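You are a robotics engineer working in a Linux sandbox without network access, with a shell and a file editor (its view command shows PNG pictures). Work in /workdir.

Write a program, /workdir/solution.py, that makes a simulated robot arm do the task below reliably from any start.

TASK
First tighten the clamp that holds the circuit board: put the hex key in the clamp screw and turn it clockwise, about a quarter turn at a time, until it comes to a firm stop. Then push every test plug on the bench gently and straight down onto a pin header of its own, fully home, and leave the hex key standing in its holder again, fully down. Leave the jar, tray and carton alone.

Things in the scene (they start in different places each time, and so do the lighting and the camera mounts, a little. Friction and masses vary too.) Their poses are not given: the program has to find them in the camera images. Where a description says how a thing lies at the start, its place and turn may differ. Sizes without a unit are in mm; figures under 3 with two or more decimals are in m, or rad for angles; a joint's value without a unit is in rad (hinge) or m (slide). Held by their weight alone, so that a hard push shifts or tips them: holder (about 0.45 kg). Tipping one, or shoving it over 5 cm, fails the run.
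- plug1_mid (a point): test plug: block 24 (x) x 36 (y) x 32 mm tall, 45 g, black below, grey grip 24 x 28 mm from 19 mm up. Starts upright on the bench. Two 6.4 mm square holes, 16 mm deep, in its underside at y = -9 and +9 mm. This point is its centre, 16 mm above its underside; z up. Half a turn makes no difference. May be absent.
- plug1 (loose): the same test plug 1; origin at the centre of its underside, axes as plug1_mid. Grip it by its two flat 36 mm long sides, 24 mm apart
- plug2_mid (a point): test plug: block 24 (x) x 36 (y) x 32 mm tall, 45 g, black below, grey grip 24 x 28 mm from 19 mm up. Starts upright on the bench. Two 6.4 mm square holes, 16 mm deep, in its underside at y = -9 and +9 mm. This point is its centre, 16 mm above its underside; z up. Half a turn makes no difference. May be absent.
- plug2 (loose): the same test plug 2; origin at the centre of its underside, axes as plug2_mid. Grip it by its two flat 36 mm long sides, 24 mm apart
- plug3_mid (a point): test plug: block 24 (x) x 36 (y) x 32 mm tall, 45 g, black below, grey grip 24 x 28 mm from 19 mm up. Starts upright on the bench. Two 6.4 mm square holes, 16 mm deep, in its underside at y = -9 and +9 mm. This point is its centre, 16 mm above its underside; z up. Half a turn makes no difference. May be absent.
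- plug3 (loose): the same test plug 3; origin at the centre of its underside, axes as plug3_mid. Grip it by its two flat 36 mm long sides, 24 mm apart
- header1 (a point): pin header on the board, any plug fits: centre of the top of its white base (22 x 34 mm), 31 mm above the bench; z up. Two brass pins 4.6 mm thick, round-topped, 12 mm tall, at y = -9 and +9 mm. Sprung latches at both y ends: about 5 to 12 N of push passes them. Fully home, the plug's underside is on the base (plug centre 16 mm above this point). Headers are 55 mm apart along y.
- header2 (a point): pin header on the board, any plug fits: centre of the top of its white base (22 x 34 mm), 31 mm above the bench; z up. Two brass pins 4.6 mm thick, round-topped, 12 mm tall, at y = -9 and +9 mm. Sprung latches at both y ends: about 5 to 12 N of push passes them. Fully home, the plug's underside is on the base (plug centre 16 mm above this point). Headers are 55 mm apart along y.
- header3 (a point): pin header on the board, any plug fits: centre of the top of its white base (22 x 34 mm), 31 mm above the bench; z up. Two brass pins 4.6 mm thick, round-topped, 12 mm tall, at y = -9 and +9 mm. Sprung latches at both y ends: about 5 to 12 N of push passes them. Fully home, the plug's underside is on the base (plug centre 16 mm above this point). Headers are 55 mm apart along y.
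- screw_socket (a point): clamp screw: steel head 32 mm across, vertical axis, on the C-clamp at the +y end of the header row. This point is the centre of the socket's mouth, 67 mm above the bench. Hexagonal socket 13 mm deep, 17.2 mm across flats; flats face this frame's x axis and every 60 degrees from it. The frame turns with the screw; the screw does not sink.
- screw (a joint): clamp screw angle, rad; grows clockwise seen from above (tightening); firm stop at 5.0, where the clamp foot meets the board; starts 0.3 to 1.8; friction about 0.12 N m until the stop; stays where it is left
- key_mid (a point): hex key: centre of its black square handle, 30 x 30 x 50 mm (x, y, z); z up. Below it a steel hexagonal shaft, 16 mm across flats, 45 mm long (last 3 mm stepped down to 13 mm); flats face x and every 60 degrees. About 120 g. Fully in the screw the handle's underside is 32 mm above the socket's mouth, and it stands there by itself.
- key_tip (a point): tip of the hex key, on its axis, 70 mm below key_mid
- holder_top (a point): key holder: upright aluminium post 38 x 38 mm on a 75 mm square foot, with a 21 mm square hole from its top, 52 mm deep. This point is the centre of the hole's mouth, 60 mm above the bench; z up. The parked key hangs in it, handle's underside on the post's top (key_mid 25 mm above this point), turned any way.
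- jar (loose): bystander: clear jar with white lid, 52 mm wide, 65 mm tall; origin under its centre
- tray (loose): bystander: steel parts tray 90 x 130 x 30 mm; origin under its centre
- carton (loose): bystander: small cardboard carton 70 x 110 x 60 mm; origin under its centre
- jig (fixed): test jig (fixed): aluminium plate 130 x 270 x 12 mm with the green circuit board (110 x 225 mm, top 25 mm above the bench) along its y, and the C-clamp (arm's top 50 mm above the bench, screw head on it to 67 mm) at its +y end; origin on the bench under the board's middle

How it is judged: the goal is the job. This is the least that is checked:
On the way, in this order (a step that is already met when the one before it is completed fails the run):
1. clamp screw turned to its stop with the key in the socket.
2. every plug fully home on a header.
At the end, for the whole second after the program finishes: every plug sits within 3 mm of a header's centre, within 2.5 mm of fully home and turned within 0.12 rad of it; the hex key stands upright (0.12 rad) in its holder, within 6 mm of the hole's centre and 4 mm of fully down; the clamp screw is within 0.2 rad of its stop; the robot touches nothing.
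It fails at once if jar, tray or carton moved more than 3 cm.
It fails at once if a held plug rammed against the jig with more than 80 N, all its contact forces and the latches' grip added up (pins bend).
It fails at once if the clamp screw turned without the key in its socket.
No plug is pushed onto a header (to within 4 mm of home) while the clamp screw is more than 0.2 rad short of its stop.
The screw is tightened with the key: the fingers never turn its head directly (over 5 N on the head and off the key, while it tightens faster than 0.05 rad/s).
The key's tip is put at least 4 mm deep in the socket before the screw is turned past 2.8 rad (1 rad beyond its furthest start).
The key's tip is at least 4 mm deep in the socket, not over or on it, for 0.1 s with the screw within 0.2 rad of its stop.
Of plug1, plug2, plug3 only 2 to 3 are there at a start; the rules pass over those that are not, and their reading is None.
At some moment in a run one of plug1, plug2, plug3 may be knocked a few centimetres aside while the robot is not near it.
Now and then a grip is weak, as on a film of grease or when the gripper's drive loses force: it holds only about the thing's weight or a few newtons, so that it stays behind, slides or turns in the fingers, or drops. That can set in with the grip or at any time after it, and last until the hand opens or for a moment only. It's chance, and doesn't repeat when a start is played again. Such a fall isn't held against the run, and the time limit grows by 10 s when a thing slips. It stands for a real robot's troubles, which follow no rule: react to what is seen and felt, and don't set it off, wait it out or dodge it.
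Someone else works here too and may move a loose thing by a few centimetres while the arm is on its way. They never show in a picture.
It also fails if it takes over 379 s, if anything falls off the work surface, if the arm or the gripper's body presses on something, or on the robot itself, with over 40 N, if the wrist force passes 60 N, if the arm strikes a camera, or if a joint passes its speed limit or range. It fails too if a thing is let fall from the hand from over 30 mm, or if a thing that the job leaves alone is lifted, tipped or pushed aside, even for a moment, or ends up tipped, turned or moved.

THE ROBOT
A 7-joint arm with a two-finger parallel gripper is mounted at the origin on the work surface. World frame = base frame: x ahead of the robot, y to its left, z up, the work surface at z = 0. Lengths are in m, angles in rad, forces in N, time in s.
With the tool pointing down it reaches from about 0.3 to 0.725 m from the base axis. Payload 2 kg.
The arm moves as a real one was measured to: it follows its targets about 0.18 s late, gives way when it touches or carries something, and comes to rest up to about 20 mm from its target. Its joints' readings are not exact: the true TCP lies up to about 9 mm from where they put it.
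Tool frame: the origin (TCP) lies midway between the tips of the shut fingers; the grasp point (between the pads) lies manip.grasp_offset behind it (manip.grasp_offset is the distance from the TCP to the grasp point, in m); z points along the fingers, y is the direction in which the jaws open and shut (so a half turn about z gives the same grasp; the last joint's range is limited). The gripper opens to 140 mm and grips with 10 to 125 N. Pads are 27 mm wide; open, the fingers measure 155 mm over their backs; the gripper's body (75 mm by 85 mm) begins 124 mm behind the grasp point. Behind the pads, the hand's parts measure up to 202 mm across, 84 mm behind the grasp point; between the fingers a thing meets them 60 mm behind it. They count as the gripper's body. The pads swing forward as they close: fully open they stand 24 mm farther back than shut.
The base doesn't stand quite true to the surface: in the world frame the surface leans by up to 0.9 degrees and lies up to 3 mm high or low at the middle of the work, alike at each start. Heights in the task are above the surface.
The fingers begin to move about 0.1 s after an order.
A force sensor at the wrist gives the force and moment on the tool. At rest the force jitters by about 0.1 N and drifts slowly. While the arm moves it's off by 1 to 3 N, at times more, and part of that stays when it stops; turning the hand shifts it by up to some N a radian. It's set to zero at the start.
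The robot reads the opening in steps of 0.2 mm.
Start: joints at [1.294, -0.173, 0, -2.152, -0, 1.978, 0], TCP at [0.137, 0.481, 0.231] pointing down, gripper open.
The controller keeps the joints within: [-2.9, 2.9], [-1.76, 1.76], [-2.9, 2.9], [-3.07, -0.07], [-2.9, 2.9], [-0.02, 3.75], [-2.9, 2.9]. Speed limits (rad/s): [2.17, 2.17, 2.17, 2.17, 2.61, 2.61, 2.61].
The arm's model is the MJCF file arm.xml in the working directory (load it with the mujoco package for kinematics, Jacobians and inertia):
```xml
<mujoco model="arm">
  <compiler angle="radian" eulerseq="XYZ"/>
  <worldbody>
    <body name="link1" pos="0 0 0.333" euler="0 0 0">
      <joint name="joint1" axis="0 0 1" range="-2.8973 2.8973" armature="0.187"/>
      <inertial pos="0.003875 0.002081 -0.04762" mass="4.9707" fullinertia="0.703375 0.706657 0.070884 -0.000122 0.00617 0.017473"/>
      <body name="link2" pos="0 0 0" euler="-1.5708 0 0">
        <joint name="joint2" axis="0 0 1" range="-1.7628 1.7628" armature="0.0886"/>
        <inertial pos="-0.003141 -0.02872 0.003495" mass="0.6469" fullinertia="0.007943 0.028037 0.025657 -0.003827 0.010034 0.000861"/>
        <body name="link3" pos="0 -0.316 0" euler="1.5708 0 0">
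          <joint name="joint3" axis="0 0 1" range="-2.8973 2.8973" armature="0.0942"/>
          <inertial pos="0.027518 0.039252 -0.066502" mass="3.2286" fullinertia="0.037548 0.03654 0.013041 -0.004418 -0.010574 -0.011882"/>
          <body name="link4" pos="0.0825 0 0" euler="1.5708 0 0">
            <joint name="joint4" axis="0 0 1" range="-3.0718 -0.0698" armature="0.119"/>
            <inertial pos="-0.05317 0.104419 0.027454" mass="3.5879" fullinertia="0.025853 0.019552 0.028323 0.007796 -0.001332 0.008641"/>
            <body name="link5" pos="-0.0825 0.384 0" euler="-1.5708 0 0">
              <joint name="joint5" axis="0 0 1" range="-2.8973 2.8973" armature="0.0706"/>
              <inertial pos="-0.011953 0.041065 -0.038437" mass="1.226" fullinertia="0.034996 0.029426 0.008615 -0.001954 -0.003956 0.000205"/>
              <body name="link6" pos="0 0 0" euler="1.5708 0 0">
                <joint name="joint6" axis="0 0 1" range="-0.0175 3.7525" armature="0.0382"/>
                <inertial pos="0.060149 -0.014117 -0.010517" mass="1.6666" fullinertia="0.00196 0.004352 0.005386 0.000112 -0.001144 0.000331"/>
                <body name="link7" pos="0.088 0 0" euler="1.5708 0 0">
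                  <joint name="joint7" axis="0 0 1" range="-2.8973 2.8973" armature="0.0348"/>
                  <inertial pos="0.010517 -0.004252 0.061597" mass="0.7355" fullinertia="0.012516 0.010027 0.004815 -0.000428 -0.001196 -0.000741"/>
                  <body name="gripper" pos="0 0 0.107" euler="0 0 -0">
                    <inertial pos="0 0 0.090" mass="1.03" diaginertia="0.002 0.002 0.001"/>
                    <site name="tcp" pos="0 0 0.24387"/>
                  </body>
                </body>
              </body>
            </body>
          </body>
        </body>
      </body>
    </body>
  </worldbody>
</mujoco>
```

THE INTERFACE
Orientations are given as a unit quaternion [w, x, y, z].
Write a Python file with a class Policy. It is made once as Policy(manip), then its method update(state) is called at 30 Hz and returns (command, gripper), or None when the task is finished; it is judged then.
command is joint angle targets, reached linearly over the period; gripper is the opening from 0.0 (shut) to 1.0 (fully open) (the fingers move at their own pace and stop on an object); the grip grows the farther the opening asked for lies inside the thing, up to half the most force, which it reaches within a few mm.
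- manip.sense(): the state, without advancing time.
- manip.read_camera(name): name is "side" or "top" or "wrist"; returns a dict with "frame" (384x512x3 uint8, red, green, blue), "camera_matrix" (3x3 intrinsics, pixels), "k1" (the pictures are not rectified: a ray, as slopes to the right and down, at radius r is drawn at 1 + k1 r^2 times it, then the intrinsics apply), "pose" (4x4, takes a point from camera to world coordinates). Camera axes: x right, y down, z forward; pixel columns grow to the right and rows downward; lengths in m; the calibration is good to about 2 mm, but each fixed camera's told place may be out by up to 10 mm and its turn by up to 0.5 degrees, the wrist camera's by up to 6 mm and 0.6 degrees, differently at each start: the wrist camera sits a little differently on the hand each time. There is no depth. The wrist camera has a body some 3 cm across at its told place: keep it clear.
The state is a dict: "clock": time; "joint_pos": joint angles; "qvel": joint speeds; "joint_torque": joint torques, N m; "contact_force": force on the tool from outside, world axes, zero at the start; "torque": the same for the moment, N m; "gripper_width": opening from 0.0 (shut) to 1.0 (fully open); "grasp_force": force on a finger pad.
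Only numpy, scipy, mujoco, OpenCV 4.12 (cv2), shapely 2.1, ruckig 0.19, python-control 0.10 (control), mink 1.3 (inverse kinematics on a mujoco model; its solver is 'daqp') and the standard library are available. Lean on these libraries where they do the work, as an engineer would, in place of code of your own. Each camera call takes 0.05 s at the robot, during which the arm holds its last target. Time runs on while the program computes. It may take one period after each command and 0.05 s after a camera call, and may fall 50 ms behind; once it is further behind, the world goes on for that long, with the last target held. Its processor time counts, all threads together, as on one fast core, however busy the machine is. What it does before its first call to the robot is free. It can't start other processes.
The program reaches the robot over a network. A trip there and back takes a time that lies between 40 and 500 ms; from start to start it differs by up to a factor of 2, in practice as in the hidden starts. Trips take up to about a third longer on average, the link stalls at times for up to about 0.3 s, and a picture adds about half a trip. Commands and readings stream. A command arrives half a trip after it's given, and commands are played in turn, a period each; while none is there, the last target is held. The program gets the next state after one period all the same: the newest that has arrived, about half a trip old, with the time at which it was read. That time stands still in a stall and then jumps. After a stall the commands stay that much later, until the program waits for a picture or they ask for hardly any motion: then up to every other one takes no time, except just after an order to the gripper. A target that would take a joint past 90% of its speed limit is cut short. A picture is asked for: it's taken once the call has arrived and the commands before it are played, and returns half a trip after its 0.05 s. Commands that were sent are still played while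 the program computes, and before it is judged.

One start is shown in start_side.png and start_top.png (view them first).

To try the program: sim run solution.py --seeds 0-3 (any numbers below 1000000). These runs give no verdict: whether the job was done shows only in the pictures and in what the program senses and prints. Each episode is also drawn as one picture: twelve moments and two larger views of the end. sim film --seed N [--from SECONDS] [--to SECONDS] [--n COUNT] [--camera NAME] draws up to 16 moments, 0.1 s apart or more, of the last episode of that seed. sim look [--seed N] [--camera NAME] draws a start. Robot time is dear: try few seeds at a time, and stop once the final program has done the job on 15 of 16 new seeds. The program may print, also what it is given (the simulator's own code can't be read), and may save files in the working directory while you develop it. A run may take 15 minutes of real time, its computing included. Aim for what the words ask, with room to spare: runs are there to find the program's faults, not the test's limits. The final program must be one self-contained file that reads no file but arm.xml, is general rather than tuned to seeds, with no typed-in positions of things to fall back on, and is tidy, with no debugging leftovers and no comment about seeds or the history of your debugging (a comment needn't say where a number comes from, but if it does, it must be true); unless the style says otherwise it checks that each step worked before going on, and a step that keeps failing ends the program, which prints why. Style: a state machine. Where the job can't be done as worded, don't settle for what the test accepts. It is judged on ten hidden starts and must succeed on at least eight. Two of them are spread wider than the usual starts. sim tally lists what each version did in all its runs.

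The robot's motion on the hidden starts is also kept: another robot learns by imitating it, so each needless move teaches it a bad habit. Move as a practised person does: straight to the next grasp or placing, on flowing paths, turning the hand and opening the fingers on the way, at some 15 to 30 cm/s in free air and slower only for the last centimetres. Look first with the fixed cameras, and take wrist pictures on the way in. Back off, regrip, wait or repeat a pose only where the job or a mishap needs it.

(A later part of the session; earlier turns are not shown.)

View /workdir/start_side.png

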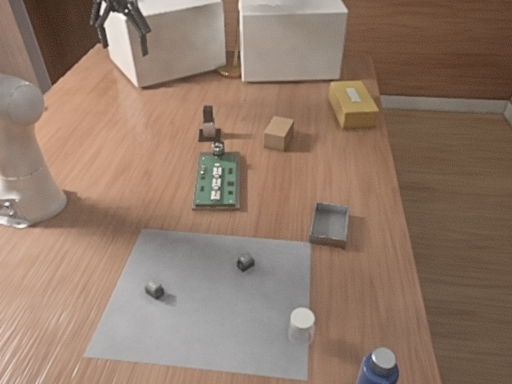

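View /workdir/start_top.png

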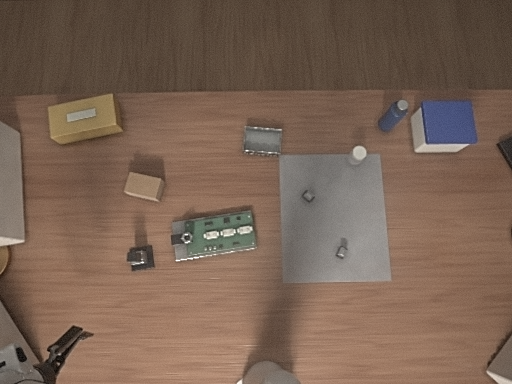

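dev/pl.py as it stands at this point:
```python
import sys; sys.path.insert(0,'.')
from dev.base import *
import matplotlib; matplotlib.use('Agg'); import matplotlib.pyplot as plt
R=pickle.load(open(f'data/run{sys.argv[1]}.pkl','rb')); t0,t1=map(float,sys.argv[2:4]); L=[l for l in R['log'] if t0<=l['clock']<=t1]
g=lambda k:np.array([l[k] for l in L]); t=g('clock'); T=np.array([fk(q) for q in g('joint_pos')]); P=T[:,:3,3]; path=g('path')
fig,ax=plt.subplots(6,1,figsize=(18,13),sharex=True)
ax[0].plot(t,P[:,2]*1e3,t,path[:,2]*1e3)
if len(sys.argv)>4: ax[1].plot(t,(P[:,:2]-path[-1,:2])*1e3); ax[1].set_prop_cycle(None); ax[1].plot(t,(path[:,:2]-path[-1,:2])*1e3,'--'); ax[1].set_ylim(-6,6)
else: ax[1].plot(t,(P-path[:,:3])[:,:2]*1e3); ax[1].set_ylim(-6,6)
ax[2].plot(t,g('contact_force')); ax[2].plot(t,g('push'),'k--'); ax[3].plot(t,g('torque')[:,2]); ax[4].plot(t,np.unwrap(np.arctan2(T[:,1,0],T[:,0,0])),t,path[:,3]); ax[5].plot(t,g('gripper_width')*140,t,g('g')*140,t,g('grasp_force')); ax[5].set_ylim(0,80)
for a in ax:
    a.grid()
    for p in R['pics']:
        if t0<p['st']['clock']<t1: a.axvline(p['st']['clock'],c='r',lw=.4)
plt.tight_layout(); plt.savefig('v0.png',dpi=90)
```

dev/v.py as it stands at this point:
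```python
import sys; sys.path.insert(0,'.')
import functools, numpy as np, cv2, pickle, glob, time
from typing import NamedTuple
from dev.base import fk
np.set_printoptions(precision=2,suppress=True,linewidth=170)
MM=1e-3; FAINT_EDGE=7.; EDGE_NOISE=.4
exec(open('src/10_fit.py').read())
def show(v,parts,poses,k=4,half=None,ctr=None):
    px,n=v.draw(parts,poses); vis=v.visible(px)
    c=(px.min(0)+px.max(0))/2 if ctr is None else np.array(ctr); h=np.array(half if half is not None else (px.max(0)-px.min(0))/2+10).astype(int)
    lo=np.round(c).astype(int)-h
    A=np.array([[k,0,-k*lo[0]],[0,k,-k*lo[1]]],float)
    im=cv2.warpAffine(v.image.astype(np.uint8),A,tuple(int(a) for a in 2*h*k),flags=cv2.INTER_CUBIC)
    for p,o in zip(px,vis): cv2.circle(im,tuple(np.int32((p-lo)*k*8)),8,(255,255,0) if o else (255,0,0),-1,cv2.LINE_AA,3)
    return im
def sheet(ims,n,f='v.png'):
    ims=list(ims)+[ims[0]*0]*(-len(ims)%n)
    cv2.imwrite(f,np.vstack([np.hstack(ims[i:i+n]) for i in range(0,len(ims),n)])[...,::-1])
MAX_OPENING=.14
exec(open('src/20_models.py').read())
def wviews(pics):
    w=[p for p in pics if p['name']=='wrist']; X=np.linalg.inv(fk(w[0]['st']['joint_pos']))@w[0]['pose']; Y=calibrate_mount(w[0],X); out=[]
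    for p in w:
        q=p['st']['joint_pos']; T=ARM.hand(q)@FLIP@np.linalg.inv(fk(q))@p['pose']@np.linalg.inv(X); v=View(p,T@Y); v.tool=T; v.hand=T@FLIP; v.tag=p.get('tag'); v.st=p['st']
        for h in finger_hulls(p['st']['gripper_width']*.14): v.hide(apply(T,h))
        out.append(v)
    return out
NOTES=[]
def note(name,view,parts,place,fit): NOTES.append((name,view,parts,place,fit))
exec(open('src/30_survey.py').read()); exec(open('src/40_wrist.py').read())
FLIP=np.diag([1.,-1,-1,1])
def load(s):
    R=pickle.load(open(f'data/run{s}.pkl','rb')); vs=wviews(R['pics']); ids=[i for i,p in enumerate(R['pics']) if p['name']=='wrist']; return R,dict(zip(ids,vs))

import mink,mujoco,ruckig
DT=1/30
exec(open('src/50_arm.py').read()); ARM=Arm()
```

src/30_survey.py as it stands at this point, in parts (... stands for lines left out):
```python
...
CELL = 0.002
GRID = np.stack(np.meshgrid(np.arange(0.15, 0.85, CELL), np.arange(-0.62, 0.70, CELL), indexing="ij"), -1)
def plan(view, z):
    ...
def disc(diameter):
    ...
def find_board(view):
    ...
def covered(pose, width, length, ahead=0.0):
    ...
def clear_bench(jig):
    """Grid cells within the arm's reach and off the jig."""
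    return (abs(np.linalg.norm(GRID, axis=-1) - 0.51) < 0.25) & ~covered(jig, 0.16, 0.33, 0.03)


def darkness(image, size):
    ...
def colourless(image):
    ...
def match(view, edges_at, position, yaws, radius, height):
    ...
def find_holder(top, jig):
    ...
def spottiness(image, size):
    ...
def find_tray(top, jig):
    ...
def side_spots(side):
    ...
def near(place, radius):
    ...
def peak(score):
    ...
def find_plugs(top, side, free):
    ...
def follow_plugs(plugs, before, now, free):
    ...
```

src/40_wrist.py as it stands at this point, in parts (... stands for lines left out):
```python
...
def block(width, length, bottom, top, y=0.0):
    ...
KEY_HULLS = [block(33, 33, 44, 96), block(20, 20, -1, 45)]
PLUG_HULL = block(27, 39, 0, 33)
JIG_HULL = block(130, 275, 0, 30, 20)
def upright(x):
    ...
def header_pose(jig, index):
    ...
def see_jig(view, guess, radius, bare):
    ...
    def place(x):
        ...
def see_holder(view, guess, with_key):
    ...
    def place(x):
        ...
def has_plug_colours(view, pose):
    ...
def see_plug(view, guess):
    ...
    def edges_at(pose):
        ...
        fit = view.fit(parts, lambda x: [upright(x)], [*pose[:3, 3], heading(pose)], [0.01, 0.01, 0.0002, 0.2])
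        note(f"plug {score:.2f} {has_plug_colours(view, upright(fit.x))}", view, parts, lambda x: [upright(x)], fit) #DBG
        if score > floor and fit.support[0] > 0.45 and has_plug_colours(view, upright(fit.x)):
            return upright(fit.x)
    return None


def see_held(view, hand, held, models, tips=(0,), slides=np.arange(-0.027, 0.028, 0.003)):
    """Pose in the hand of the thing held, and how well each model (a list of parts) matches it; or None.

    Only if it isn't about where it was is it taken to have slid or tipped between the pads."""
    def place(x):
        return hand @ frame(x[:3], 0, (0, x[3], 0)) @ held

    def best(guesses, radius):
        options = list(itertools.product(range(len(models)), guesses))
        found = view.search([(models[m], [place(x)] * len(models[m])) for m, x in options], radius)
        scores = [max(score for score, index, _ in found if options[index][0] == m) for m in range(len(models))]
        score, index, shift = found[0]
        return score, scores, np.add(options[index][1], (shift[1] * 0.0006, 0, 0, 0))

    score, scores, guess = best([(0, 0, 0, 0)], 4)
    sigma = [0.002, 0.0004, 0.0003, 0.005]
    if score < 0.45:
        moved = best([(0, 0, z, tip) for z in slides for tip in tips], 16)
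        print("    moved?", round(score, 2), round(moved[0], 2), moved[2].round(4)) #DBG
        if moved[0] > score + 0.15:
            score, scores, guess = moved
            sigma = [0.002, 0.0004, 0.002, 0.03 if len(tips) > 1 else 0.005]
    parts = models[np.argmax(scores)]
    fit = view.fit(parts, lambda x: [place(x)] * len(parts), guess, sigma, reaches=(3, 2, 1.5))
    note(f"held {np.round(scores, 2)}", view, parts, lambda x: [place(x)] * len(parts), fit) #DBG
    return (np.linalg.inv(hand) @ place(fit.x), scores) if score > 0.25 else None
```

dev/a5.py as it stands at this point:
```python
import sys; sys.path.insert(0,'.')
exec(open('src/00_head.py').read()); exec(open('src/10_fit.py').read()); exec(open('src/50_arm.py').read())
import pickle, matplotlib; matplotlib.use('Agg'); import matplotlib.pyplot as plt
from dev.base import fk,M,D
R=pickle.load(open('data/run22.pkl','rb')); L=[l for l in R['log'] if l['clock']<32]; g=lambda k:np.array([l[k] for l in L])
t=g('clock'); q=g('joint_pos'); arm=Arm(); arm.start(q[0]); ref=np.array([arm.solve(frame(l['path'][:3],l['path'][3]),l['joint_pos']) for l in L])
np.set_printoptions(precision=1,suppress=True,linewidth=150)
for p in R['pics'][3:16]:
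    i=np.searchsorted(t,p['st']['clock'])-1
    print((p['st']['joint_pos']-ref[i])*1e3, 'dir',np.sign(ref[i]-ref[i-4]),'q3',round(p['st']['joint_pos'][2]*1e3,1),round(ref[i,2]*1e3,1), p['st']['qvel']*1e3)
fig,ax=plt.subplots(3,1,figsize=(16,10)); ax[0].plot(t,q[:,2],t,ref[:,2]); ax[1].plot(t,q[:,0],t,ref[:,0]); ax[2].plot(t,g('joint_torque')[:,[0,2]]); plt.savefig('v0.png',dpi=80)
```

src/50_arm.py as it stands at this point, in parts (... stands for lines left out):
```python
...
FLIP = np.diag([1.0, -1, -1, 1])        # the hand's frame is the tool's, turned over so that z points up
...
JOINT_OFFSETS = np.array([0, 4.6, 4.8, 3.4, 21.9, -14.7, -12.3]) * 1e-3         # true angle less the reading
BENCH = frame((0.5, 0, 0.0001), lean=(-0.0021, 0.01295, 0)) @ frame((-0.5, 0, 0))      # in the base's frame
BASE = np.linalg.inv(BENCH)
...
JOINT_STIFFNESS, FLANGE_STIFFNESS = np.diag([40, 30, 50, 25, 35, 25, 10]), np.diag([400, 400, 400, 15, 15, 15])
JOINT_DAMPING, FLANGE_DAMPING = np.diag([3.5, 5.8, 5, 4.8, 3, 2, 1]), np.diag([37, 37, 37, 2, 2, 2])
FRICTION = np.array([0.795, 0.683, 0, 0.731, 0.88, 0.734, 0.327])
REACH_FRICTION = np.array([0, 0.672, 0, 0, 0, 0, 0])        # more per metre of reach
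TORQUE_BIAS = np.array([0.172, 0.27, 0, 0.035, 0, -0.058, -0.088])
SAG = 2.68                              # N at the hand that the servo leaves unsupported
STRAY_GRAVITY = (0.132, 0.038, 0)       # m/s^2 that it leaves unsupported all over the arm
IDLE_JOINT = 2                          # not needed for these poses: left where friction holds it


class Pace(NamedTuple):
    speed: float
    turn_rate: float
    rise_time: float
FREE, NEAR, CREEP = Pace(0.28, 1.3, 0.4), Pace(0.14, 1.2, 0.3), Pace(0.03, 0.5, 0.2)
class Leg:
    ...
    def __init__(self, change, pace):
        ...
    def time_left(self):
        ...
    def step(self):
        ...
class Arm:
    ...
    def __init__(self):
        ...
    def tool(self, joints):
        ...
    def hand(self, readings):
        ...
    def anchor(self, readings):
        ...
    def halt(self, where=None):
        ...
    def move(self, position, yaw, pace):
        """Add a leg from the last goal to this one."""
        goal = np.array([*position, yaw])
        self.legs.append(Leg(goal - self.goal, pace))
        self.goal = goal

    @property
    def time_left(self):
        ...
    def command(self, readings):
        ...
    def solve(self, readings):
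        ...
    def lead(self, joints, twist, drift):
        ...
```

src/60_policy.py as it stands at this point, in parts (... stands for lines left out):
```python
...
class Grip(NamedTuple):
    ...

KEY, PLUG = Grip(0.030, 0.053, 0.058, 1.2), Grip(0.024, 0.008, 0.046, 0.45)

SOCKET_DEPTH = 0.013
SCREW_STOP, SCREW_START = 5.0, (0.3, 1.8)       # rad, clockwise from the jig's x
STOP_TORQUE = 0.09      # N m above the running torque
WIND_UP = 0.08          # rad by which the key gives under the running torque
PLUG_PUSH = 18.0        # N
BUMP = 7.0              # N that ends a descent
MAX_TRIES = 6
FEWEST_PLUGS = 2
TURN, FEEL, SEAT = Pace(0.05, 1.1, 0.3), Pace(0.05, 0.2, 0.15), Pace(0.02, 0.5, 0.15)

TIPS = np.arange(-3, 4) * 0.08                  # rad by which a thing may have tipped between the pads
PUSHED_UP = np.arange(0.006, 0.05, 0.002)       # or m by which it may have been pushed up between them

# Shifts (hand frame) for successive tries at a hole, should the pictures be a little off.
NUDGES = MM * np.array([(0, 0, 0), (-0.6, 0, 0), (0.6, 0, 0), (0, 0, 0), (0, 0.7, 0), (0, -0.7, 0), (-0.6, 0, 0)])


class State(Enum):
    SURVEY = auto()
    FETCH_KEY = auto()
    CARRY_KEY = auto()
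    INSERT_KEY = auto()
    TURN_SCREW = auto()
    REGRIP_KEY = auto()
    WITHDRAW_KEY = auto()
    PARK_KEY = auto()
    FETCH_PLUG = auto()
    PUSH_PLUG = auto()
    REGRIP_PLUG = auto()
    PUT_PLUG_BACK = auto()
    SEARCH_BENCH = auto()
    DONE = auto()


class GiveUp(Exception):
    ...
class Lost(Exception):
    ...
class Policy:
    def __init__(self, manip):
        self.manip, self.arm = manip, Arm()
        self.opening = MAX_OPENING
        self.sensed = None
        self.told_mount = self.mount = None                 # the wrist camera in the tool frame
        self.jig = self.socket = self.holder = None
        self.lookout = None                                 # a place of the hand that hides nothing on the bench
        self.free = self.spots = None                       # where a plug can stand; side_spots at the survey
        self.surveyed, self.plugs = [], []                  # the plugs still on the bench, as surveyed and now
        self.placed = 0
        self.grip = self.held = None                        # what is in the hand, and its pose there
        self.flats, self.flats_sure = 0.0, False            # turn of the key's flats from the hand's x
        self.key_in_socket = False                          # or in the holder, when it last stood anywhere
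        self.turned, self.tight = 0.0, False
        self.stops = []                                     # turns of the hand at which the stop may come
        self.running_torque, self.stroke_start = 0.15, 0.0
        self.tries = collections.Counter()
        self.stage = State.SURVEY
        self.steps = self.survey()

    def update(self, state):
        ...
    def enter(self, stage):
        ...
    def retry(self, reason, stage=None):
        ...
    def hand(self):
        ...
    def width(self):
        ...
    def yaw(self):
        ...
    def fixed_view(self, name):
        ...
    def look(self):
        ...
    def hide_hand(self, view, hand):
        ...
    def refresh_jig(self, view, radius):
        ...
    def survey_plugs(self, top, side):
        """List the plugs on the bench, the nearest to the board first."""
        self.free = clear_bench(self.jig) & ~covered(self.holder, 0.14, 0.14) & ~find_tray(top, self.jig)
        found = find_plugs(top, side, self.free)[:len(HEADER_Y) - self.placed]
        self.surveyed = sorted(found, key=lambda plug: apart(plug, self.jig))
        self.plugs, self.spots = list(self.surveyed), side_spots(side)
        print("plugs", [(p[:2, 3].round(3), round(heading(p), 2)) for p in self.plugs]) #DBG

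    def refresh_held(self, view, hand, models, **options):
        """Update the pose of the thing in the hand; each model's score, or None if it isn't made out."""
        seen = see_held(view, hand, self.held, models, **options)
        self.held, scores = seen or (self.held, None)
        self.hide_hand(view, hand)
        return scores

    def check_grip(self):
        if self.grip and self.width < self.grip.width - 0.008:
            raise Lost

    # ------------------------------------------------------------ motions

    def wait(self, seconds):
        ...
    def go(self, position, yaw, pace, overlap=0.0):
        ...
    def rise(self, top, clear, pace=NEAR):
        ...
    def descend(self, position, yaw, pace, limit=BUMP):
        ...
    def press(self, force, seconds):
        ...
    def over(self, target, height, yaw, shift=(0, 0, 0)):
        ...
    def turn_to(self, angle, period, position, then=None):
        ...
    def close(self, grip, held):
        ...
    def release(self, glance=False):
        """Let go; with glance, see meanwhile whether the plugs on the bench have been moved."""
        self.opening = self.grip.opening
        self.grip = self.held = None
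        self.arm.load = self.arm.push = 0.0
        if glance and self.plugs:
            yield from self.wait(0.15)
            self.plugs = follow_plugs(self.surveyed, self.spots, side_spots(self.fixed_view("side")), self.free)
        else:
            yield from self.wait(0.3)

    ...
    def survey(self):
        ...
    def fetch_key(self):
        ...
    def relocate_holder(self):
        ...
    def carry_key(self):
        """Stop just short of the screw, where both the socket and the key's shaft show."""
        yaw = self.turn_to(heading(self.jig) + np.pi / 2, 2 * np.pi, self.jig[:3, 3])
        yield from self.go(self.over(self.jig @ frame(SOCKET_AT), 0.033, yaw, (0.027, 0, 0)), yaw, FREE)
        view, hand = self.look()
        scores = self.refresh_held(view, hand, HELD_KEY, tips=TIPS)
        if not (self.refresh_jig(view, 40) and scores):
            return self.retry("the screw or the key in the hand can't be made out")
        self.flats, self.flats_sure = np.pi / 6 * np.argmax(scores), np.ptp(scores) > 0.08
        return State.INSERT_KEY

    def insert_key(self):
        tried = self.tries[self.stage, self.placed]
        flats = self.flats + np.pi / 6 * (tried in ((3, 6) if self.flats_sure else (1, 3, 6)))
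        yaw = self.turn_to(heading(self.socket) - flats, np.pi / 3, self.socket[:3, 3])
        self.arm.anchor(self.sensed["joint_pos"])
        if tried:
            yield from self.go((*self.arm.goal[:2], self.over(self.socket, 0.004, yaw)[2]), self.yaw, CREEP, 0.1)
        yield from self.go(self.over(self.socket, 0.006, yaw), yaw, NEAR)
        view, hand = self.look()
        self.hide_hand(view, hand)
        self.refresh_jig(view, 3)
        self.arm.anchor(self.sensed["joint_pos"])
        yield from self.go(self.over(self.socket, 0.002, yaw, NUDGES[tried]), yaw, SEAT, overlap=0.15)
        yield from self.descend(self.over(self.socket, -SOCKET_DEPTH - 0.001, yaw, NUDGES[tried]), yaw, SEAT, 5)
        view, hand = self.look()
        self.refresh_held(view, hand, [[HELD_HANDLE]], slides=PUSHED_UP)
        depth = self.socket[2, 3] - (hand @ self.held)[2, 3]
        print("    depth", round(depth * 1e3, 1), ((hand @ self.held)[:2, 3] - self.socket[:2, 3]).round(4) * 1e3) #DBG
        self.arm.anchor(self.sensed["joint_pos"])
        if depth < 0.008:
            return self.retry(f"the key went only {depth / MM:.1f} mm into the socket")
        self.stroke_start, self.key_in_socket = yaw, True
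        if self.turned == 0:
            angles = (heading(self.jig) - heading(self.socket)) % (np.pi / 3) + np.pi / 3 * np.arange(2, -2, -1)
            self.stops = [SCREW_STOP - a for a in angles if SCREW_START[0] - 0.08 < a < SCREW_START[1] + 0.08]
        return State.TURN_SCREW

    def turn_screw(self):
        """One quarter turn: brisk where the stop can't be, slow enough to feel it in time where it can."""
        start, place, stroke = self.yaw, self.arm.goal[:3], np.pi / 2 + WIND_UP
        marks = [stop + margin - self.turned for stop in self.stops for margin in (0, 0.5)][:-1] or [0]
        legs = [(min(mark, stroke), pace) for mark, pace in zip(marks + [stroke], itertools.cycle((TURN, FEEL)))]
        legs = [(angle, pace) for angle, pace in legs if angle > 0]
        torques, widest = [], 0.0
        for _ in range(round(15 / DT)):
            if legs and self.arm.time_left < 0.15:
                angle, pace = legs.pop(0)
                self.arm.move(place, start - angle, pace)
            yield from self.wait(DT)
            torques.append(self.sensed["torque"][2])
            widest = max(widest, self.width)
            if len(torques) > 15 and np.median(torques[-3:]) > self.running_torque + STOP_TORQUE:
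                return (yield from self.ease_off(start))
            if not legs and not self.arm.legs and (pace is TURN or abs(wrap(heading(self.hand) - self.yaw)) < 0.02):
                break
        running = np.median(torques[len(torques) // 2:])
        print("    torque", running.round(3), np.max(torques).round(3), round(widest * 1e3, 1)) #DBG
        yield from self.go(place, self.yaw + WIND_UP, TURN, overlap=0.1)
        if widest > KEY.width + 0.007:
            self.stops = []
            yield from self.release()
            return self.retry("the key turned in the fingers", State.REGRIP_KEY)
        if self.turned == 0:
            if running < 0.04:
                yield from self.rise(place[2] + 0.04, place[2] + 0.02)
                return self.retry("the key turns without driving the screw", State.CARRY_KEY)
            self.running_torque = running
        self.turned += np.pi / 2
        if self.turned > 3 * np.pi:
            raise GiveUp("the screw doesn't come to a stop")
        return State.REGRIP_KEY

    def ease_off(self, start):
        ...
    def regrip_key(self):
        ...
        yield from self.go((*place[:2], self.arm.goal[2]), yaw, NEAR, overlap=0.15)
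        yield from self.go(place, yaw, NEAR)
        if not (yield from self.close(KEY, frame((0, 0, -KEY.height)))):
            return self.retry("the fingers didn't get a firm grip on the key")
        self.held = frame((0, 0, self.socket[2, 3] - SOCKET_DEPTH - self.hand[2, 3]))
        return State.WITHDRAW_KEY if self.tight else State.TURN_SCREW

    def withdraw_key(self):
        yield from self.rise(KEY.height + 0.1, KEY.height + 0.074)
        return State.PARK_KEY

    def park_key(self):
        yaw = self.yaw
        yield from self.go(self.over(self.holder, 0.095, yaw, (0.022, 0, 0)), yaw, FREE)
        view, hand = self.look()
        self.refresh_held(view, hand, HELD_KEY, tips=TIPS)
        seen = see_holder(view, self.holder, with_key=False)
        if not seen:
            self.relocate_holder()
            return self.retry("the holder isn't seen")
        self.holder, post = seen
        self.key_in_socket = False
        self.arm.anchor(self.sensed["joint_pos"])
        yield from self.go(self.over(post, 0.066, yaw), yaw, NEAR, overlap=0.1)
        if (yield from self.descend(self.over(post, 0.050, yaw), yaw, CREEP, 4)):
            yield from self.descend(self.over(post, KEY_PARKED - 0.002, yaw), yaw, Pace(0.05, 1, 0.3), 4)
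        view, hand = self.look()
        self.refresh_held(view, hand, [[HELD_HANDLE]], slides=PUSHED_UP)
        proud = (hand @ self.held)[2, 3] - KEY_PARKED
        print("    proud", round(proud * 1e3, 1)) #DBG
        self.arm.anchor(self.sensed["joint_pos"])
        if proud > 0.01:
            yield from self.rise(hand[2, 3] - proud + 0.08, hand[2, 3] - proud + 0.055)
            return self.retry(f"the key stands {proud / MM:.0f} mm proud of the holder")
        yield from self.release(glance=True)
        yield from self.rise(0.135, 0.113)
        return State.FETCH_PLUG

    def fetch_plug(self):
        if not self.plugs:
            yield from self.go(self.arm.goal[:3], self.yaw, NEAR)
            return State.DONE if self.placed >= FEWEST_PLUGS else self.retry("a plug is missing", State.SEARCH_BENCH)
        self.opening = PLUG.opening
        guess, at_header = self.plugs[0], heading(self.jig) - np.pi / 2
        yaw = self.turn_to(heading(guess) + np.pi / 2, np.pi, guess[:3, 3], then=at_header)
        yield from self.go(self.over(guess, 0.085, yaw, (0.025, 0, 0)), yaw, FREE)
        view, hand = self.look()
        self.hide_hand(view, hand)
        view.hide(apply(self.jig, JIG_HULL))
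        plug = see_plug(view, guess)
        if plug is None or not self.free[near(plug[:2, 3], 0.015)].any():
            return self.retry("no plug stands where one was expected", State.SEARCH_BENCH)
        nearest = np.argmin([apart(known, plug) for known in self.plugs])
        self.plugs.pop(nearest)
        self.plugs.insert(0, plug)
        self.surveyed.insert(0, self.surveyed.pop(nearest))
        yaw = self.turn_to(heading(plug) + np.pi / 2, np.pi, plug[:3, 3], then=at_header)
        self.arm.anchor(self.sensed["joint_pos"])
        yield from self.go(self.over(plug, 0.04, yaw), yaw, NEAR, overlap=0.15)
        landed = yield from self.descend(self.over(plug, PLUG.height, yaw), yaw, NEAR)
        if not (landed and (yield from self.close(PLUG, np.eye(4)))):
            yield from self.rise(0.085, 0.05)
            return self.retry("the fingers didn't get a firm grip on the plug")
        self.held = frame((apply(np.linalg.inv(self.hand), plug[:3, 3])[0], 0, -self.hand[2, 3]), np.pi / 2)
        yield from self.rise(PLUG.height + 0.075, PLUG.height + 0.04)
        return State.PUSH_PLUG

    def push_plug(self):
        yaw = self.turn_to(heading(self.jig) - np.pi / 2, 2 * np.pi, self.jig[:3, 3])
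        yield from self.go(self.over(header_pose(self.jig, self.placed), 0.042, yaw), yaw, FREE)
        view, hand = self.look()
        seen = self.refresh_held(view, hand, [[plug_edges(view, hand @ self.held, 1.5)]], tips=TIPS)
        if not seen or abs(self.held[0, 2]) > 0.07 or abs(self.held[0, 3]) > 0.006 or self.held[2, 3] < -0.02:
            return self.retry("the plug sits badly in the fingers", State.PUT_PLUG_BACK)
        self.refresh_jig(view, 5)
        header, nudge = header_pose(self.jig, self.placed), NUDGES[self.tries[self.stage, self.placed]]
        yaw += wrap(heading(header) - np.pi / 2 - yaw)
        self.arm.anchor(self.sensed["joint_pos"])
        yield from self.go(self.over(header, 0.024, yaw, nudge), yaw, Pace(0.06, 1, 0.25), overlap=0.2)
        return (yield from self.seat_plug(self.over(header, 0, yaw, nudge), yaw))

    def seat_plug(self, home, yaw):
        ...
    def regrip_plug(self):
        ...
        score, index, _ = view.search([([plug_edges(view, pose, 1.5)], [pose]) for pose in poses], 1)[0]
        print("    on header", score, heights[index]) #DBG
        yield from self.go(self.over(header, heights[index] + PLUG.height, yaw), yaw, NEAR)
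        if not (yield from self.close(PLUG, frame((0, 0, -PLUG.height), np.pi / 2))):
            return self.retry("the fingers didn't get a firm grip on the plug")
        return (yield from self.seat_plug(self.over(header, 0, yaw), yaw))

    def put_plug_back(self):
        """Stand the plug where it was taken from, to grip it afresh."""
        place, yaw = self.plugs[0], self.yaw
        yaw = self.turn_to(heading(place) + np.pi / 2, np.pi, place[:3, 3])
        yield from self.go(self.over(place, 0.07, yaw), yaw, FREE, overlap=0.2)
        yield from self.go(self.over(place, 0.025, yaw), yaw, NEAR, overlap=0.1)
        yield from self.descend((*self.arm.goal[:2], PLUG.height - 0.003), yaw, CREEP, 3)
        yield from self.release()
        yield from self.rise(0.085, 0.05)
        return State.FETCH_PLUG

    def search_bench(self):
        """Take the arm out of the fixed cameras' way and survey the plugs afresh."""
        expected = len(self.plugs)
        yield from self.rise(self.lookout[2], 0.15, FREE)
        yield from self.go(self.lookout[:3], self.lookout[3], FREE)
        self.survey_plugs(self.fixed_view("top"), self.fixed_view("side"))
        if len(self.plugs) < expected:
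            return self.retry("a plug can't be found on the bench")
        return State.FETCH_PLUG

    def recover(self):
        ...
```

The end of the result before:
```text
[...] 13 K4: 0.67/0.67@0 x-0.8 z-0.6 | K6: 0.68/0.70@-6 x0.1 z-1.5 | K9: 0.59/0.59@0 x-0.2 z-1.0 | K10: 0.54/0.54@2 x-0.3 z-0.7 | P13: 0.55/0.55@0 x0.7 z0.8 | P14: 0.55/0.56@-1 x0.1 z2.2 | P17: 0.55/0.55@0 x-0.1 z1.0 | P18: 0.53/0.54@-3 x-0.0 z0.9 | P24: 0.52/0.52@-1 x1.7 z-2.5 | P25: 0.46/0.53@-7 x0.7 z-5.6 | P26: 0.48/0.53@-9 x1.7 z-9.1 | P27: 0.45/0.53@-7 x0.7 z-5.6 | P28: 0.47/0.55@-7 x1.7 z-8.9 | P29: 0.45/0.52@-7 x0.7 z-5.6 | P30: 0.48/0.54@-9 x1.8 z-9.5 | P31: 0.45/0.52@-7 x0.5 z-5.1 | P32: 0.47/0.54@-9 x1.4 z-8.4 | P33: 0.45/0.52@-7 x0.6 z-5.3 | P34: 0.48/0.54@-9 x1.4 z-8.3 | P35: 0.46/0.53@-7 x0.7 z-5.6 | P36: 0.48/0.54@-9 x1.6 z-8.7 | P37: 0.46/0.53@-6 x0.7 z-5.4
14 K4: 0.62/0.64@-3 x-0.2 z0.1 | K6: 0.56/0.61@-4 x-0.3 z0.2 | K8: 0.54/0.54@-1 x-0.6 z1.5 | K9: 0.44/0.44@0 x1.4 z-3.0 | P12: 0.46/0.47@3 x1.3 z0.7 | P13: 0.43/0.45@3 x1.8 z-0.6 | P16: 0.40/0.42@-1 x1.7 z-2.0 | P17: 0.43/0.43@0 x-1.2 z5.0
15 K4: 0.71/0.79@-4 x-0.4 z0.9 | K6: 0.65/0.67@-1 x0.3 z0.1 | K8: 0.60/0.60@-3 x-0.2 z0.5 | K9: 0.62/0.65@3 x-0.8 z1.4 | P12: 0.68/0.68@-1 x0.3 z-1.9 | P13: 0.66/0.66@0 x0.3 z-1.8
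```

```bash
cd /workdir; cat > dev/gf.py <<'P'
import pickle,sys,numpy as np
for s in eval(sys.argv[1]):
    L=pickle.load(open(f'data/run{s}.pkl','rb'))['log']
    t=np.array([l['clock'] for l in L]); f=np.array([l['grasp_force'] for l in L]); w=np.array([l['gripper_width'] for l in L])*140; g=np.array([l['g'] for l in L])*140
    low=(g<20)&(w<36)&(f<40)&(w>5); i=0; out=[]
    while i<len(L):
        if low[i]:
            j=i
            while j<len(L) and low[j]: j+=1
            if t[j-1]-t[i]>.2: out.append(f"{t[i]:.1f}-{t[j-1]:.1f} {L[i]['stage'][6:]}..{L[j-1]['stage'][6:]} F{np.median(f[i:j]):.1f} before {f[max(0,i-6):i].max():.0f} after {f[min(j+2,len(L)-1)]:.0f}")
            i=j
        i+=1
    print(s,out)
P
python dev/gf.py 'range(2,16)'; python dev/pl.py 13 86 97
```

View /workdir/v0.png

```text
2 []
3 ['42.4-45.9 FETCH_PLUG..PUSH_PLUG F10.3 before 64 after 67']
4 []
5 []
6 []
7 []
8 ['44.7-48.2 PUSH_PLUG..PUSH_PLUG F19.4 before 63 after 68']
9 ['16.3-17.1 TURN_SCREW..TURN_SCREW F14.7 before 61 after 15', '59.5-63.5 FETCH_PLUG..PUSH_PLUG F23.6 before 63 after 67']
10 []
11 ['21.6-26.1 TURN_SCREW..PARK_KEY F7.9 before 62 after 68']
12 ['16.5-17.5 TURN_SCREW..TURN_SCREW F4.7 before 62 after 5', '18.1-18.8 TURN_SCREW..TURN_SCREW F4.9 before 5 after 5']
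13 ['30.4-32.2 TURN_SCREW..TURN_SCREW F3.5 before 61 after 3', '35.5-39.1 TURN_SCREW..TURN_SCREW F3.4 before 3 after 3']
14 []
15 []
```

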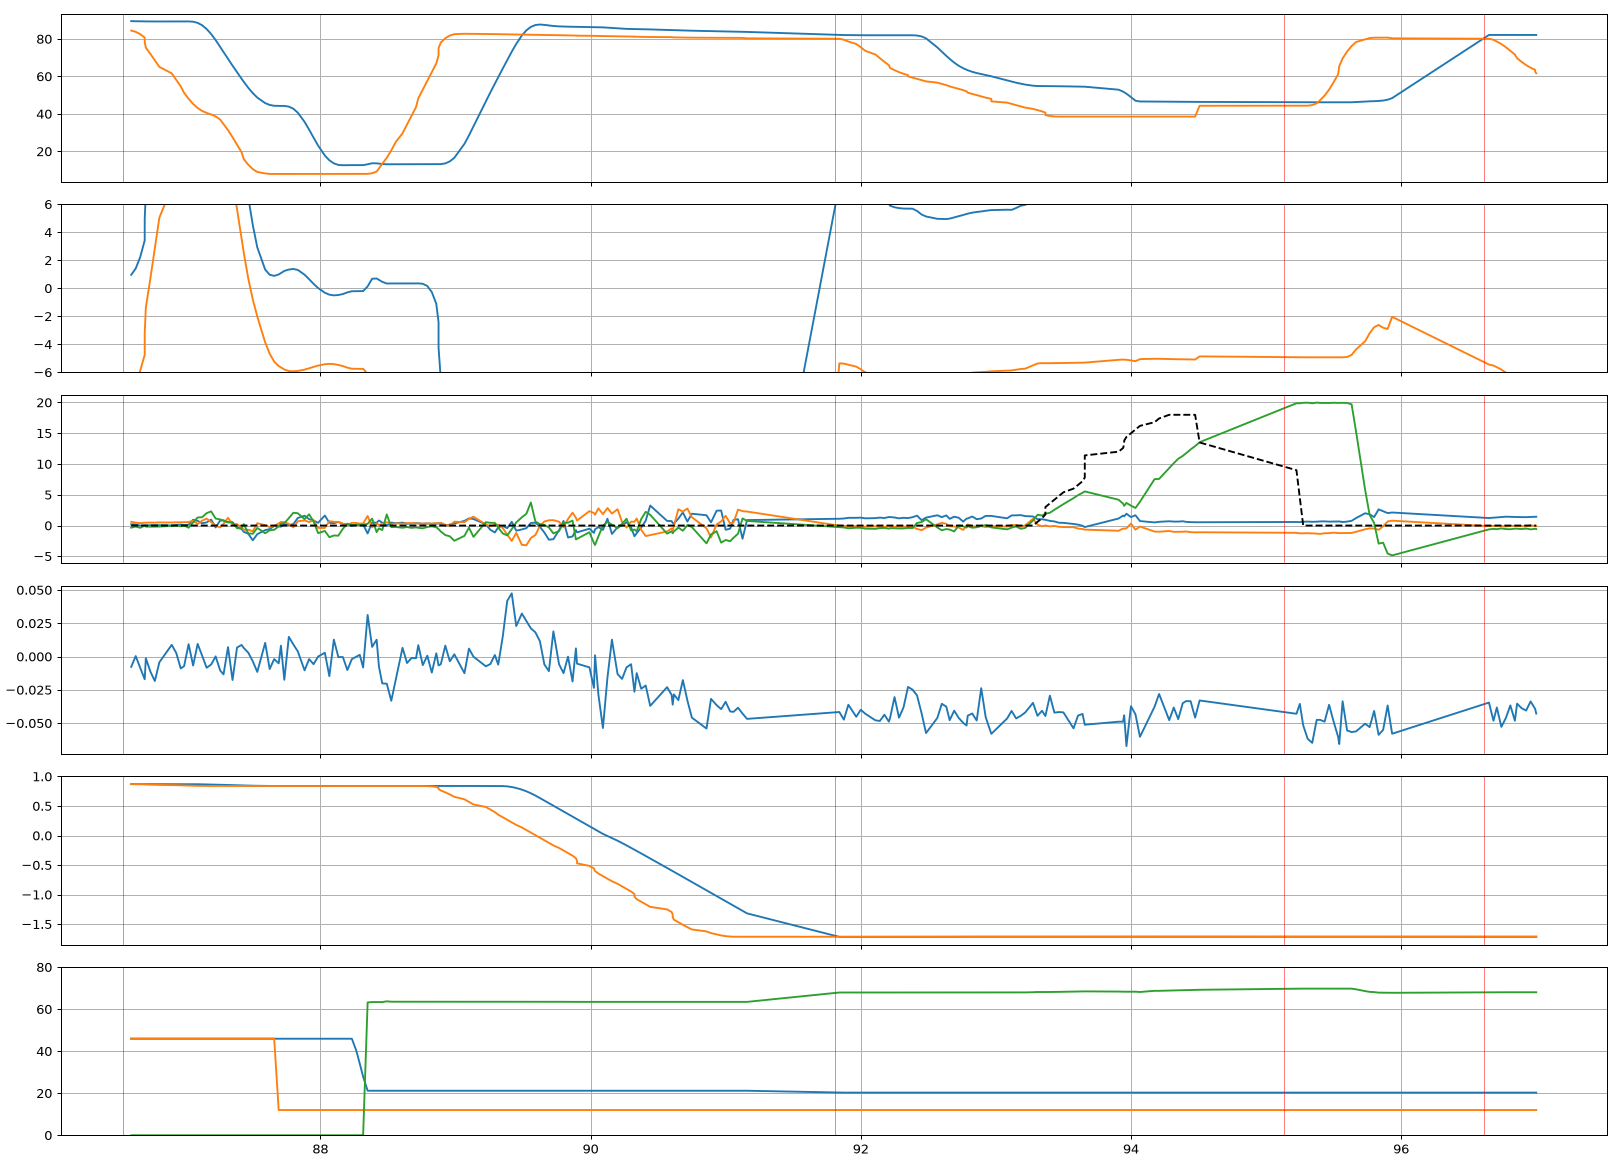

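```bash
cd /workdir; cat > dev/ed.py <<'P'
class F:
    def __init__(s,p): s.p=p; s.s=open(p).read()
    def rep(s,a,b):
        assert s.s.count(a)==1,(a,s.s.count(a)); s.s=s.s.replace(a,b); s.save()
    def between(s,a,b,new):
        i=s.s.index(a); j=s.s.index(b,i) if b else len(s.s); s.s=s.s[:i]+new+s.s[j:]; s.save()
    def save(s): open(s.p,'w').write(s.s)
P
python - <<'P'
from dev.ed import F
f=F('src/30_survey.py')
f.rep("(abs(np.linalg.norm(GRID, axis=-1) - 0.51) < 0.25)","(abs(np.linalg.norm(GRID, axis=-1) - 0.52) < 0.28)")
f=F('src/40_wrist.py')
f.between("def see_held(",None,'''def see_held(view, hand, held, models, slides, tips=()):
    """Pose in the hand of the thing held, and how well each model (a list of parts) matches it; or None.

    It is taken to have slid between the pads, or even tipped, only if that matches clearly better."""
    def place(x):
        return hand @ frame(x[:3], 0, (0, x[3], 0)) @ held

    def best(guesses, radius):
        options = list(itertools.product(range(len(models)), guesses))
        found = view.search([(models[m], [place(x)] * len(models[m])) for m, x in options], radius)
        scores = [max(score for score, index, _ in found if options[index][0] == m) for m in range(len(models))]
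        _, index, shift = found[0]
        return scores, np.add(options[index][1], (shift[1] * 0.0006, 0, 0, 0))

    def refine(prior, sigma):
        return view.fit(parts, lambda x: [place(x)] * len(parts), prior, sigma, guess, (3, 2, 1.5))

    (scores, guess), sigma = best([(0, 0, 0, 0)], 4), [0.002, 0.0004, 0.0003, 0.005]
    for guesses, radius, freedom in (([(0, 0, z, 0) for z in slides], 2, 0.005),
                                     ([(0, 0, z, tip) for z in slides[::2] for tip in tips], 16, 0.03)):
        if guesses and max(scores) < 0.45:
            moved = best(guesses, radius)
            print("    moved?", np.round(scores, 2), np.round(moved[0], 2), moved[1].round(4)) #DBG
            if max(moved[0]) > max(scores) + 0.15:
                (scores, guess), sigma = moved, [0.001, 0.0004, 0.004, freedom]
    parts = models[np.argmax(scores)]
    fit = refine(guess, sigma)
    if abs(fit.x[0]) > 0.002 and guess[2] == guess[3] == 0:     # a short slide looks much like a shift
        fit = refine(np.zeros(4), [0.0007, 0.0004, 0.006, 0.005])
    note(f"held {np.round(scores, 2)}", view, parts, lambda x: [place(x)] * len(parts), fit) #DBG
    return (np.linalg.inv(hand) @ place(fit.x), scores) if max(scores) > 0.25 else None


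''')
f=F('src/50_arm.py')
f.rep('''        goal = np.array([*position, yaw])
''','''        goal = np.array([*position, yaw])
        slack = FULL_STRETCH - max(np.hypot(*goal[:2]), np.hypot(*self.goal[:2]))
        outwards = abs(np.hypot(*goal[:2]) - np.hypot(*self.goal[:2])) / (np.linalg.norm((goal - self.goal)[:3]) + MM)
        pace = pace._replace(speed=min(pace.speed, 0.9 * np.sqrt(max(slack, 0.01)) / (outwards + 0.1)))
''')
f.rep("IDLE_JOINT = 2 ","FULL_STRETCH = 0.8                      # the elbow turns ever faster as the hand nears this radius\nIDLE_JOINT = 2 ")
f=F('src/60_policy.py')
f.between("TIPS = ","# Shifts (hand",'''TIPS = np.arange(-3, 4) * 0.08                  # rad by which a thing may have tipped between the pads
SLID = np.arange(-0.038, 0.03, 0.002)           # m by which it may have slid between them
PUSHED_UP = np.arange(0.006, 0.05, 0.002)

''')
f.rep("    REGRIP_PLUG = auto()","    TAMP_PLUG = auto()")
f.rep("BUMP = 7.0 ","FIRM = 20.0             # N on a pad, below which a grip is weak\nBUMP = 7.0 ")
f.rep('''        self.turned, self.tight = 0.0, False
        self.stops = []                                     # turns of the hand at which the stop may come
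''','''        self.turned, self.tight = 0.0, False                # how far the key has been turned in the socket
        self.square = 0.0                                   # a yaw of the hand that is square with its handle
        self.stops = []                                     # turns of the key at which the stop may come
''')
f.rep("    def refresh_held(self, view, hand, models, **options):","    def refresh_held(self, view, hand, models, slides, tips=()):")
f.rep("self.held, models, **options)","self.held, models, slides, tips)")
f.s=f.s.replace("tips=TIPS","SLID, TIPS").replace("slides=PUSHED_UP","PUSHED_UP")
f.rep('''    def check_grip(self):''','''    def track_plugs(self):
        self.plugs = follow_plugs(self.surveyed, self.spots, side_spots(self.fixed_view("side")), self.free)

    def count_turn(self, square):
        """The key's handle has come round to this yaw."""
        self.turned += self.square - square
        self.square = square

    def check_grip(self):''')
f.rep('''            self.plugs = follow_plugs(self.surveyed, self.spots, side_spots(self.fixed_view("side")), self.free)
        else''','''            self.track_plugs()
        else''')
f.rep('''        self.flats, self.flats_sure = np.pi / 6 * np''','''        if abs(self.held[0, 2]) > 0.05:
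            return self.retry("the key has tipped in the fingers", State.PARK_KEY)
        self.flats, self.flats_sure = np.pi / 6 * np''')
f.between('''            return self.retry(f"the key went only''',"        if self.turned == 0:\n            angles",'''            again = State.WITHDRAW_KEY if tried == 3 else None      # park it, for a fresh grip and a fresh look
            return self.retry(f"the key went only {depth / MM:.1f} mm into the socket", again)
        self.stroke_start = self.square = yaw
        self.key_in_socket = True
''')
f.between("        torques, widest = [], 0.0","    def withdraw_key",'''        torques = []
        for _ in range(round(15 / DT)):
            if legs and self.arm.time_left < 0.15:
                angle, pace = legs.pop(0)
                self.arm.move(place, start - angle, pace)
            yield from self.wait(DT)
            torques.append(self.sensed["torque"][2])
            if self.width > KEY.width + 0.003:
                self.arm.halt()
                self.count_turn(min(start, self.yaw + 0.45))
                yield from self.release()
                return self.retry("the key turned in the fingers", State.REGRIP_KEY)
            if len(torques) > 15 and np.median(torques[-3:]) > self.running_torque + STOP_TORQUE:
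                return (yield from self.ease_off())
            if not legs and not self.arm.legs and (pace is TURN or abs(wrap(heading(self.hand) - self.yaw)) < 0.02):
                break
        running = np.median(torques[len(torques) // 2:])
        print("    torque", running.round(3), np.max(torques).round(3)) #DBG
        yield from self.go(place, self.yaw + WIND_UP, TURN, overlap=0.1)
        if self.turned == 0:
            if running < 0.04:
                yield from self.rise(place[2] + 0.04, place[2] + 0.02)
                return self.retry("the key turns without driving the screw", State.CARRY_KEY)
            self.running_torque = running
        self.count_turn(self.yaw)
        if self.turned > 3 * np.pi:
            raise GiveUp("the screw doesn't come to a stop")
        return State.REGRIP_KEY

    def ease_off(self):
        """The key has met something firm: take the torque off, and see if the head stands as at its stop."""
        self.arm.halt()
        self.count_turn(self.yaw + wrap(heading(self.hand) - self.yaw) + 2 * WIND_UP)
        print("    stop", round(self.turned + 2 * WIND_UP, 2), np.round(self.stops, 2)) #DBG
        yield from self.go(self.arm.goal[:3], self.square, TURN)
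        view, hand = self.look()
        self.hide_hand(view, hand)
        seen = see_jig(view, self.jig, 3, range(3))
        short = wrap(SCREW_STOP + heading(seen[1]) - heading(seen[0]), np.pi / 3) if seen else 0
        print("    short", round(short, 3)) #DBG
        if not -0.15 < short < 0.1 or self.turned < SCREW_STOP - SCREW_START[1] - 0.3:
            return self.retry("the key stuck before the screw's stop", State.REGRIP_KEY)
        self.tight = True
        if self.sensed["grasp_force"] < FIRM:
            return self.retry("the grip is too weak to draw the key out", State.REGRIP_KEY)
        return State.WITHDRAW_KEY

    def regrip_key(self):
        """Take a fresh grip on the key where it stands in the socket, up to a quarter turn farther back."""
        if self.grip:
            yield from self.release()
        else:
            view, hand = self.look()
            self.hide_hand(view, hand)
            score, key = match(view, lambda _: HANDLE_TOP, self.socket[:3, 3] - (0, 0, SOCKET_DEPTH),
                               np.arange(30) * np.pi / 60, 10, 0.095)
            print("    standing", score, wrap(heading(key) - self.square, np.pi / 2)) #DBG
            if score < 0.3:
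                raise GiveUp("the key has fallen, and doesn't stand in the socket")
            self.count_turn(self.square + wrap(heading(key) - self.square, np.pi / 2))
        yaw = self.square = self.stroke_start + wrap(self.square - self.stroke_start, np.pi / 2)
        place = self.over(self.socket, KEY.height - SOCKET_DEPTH, yaw)
        yield from self.go((*place[:2], self.arm.goal[2]), yaw, NEAR, overlap=0.15)
        yield from self.go(place, yaw, NEAR)
        if not (yield from self.close(KEY, frame((0, 0, -KEY.height)))):
            return self.retry("the fingers didn't get a firm grip on the key")
        self.held = frame((0, 0, self.socket[2, 3] - SOCKET_DEPTH - self.hand[2, 3]))
        return State.WITHDRAW_KEY if self.tight else State.TURN_SCREW

''')
f.rep("        if proud > 0.01:\n","        if proud > 0.02:\n")
f.rep('''        yield from self.rise(0.135, 0.113)
        return State.FETCH_PLUG''','''        yield from self.rise(0.135, 0.113)
        return State.FETCH_PLUG if self.tight and proud < 0.004 else State.FETCH_KEY''')
f.rep('''            return self.retry("no plug stands where one was expected", State.SEARCH_BENCH)
''','''            self.track_plugs()
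            moved = apart(self.plugs[0], guess) > 0.02
            return self.retry("no plug stands where one was expected", None if moved else State.SEARCH_BENCH)
''')
f.between("        return (yield from self.seat_plug(self.over(header, 0, yaw, nudge), yaw))","    def put_plug_back",'''        view, hand, proud = yield from self.push_home(self.over(header, 0, yaw, nudge), yaw)
        before = self.held[2, 3]
        self.refresh_held(view, hand, [[plug_edges(view, hand @ self.held, 1.5)]], PUSHED_UP)
        slid = self.held[2, 3] - before
        print("    slid", round(slid * 1e3, 1)) #DBG
        if proud > 0.009:
            yield from self.rise(hand[2, 3] + 0.03, hand[2, 3] + 0.02)
            again = State.PUT_PLUG_BACK if self.tries[self.stage, self.placed] % 2 else None
            return self.retry(f"the plug stopped {proud / MM:.1f} mm short of home", again)
        if abs(proud) > 0.002 or slid > 0.003:
            yield from self.release()
            return self.retry("the plug slid in the fingers", State.TAMP_PLUG)
        return (yield from self.leave_plug())

    def push_home(self, home, yaw):
        """Push past the latches. Returns a picture, the hand's pose and how far above home it stopped firmly."""
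        yield from self.go(home, yaw, SEAT, overlap=0.3)
        yield from self.press(PLUG_PUSH, 1.0)
        yield from self.wait(0.2)
        view, hand = self.look()
        firm = self.sensed["contact_force"][2] > 0.7 * PLUG_PUSH
        print("    home", round((hand[2, 3] - home[2]) * 1e3, 1), round(self.sensed["contact_force"][2], 1)) #DBG
        self.arm.anchor(self.sensed["joint_pos"])
        yield from self.press(0, 0.15)
        return view, hand, hand[2, 3] - home[2] if firm else -np.inf

    def leave_plug(self):
        self.placed += 1
        del self.plugs[0], self.surveyed[0]
        if self.grip:
            yield from self.release(glance=True)
        yield from self.rise(0.09, 0.066)
        return State.FETCH_PLUG

    def tamp_plug(self):
        """Press on top of a plug that stands on its pins, with the fingers shut: that takes no grip."""
        header, yaw = header_pose(self.jig, self.placed), self.yaw
        yield from self.go(self.over(header, PLUG_TOP + 0.022, yaw), yaw, NEAR)
        self.opening = 0.0
        yield from self.wait(0.5)
        yield from self.go(self.over(header, PLUG_TOP + 0.014, yaw), yaw, CREEP, overlap=0.15)
        _, _, proud = yield from self.push_home(self.over(header, PLUG_TOP, yaw), yaw)
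        if proud < -0.004:
            return self.retry("the plug isn't on its header", State.SEARCH_BENCH)
        if proud > 0.0025:
            return self.retry(f"the plug stands {proud / MM:.1f} mm short of home")
        return (yield from self.leave_plug())

''')
f.rep("PLUG_PUSH = 18.0 ","PLUG_TOP = 0.0325\nPLUG_PUSH = 18.0 ")
f.rep('''        if len(self.plugs) < expected:
            return self.retry("a plug can't be found on the bench")
''','''        if len(self.plugs) < expected:
            return self.retry("a plug can't be found on the bench", State.FETCH_PLUG)
''')
P
python -m dev.c4 | cut -c1-200
```

```text
0 clarity [(0.83, [0.3, -0.37]), (0.34, [0.65, -0.28])]
1 clarity [(0.48, [0.61, -0.12]), (0.33, [0.52, -0.39]), (0.18, [0.61, -0.11]), (0.14, [0.79, -0.05]), (0.11, [0.68, -0.05])]
2 clarity [(0.44, [0.51, -0.34]), (0.39, [0.38, -0.22])]
3 clarity [(0.39, [0.46, -0.03]), (0.36, [0.56, -0.19])]
4 clarity [(0.28, [0.47, -0.33]), (0.23, [0.48, -0.22]), (0.23, [0.55, -0.25])]
5 clarity [(0.57, [0.47, -0.21]), (0.46, [0.47, -0.08])]
6 clarity [(0.49, [0.53, -0.21]), (0.4, [0.43, -0.35])]
7 clarity [(0.52, [0.33, -0.34]), (0.48, [0.62, -0.08])]
8 clarity [(0.34, [0.48, -0.22]), (0.27, [0.58, -0.19]), (0.02, [0.71, -0.35])]
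9 clarity [(0.43, [0.5, -0.19]), (0.4, [0.45, -0.27]), (0.36, [0.66, -0.16])]
10 clarity [(0.27, [0.41, -0.09]), (0.24, [0.56, -0.11]), (0.22, [0.49, -0.2])]
11 clarity [(0.34, [0.55, -0.22]), (0.32, [0.35, -0.24])]
12 clarity [(0.59, [0.37, -0.21]), (0.56, [0.55, -0.28]), (0.52, [0.6, -0.13])]
13 clarity [(0.58, [0.31, -0.3]), (0.49, [0.54, -0.05]), (0.41, [0.53, -0.19])]
14 clarity [(0.61, [0.38, -0.22]), (0.37, [0.47, -0.23])]
15 clarity [(0.51, [0.67, -0.22]), (0.51, [0.53, -0.1]), (0.02, [0.69, -0.39])]
16 clarity [(0.42, [0.38, -0.34]), (0.32, [0.63, -0.3]), (0.14, [0.63, -0.3])]
17 clarity [(0.51, [0.45, -0.3]), (0.47, [0.35, -0.23]), (0.04, [0.68, -0.37])]
18 clarity [(0.54, [0.37, -0.33]), (0.46, [0.39, -0.22])]
19 clarity [(0.75, [0.31, -0.3]), (0.4, [0.64, -0.28])]
20 clarity [(0.54, [0.37, -0.36]), (0.53, [0.42, -0.21]), (0.12, [0.16, 0.59])]
21 clarity [(0.39, [0.46, -0.34]), (0.37, [0.5, -0.26]), (0.22, [0.55, -0.11])]
22 clarity [(0.45, [0.52, -0.04]), (0.41, [0.53, -0.23]), (0.39, [0.61, -0.19]), (0.02, [0.71, -0.35])]
23 clarity [(0.55, [0.38, -0.21]), (0.5, [0.5, -0.19]), (0.5, [0.46, -0.35]), (0.09, [0.71, -0.35])]
0.37561631202697754
```

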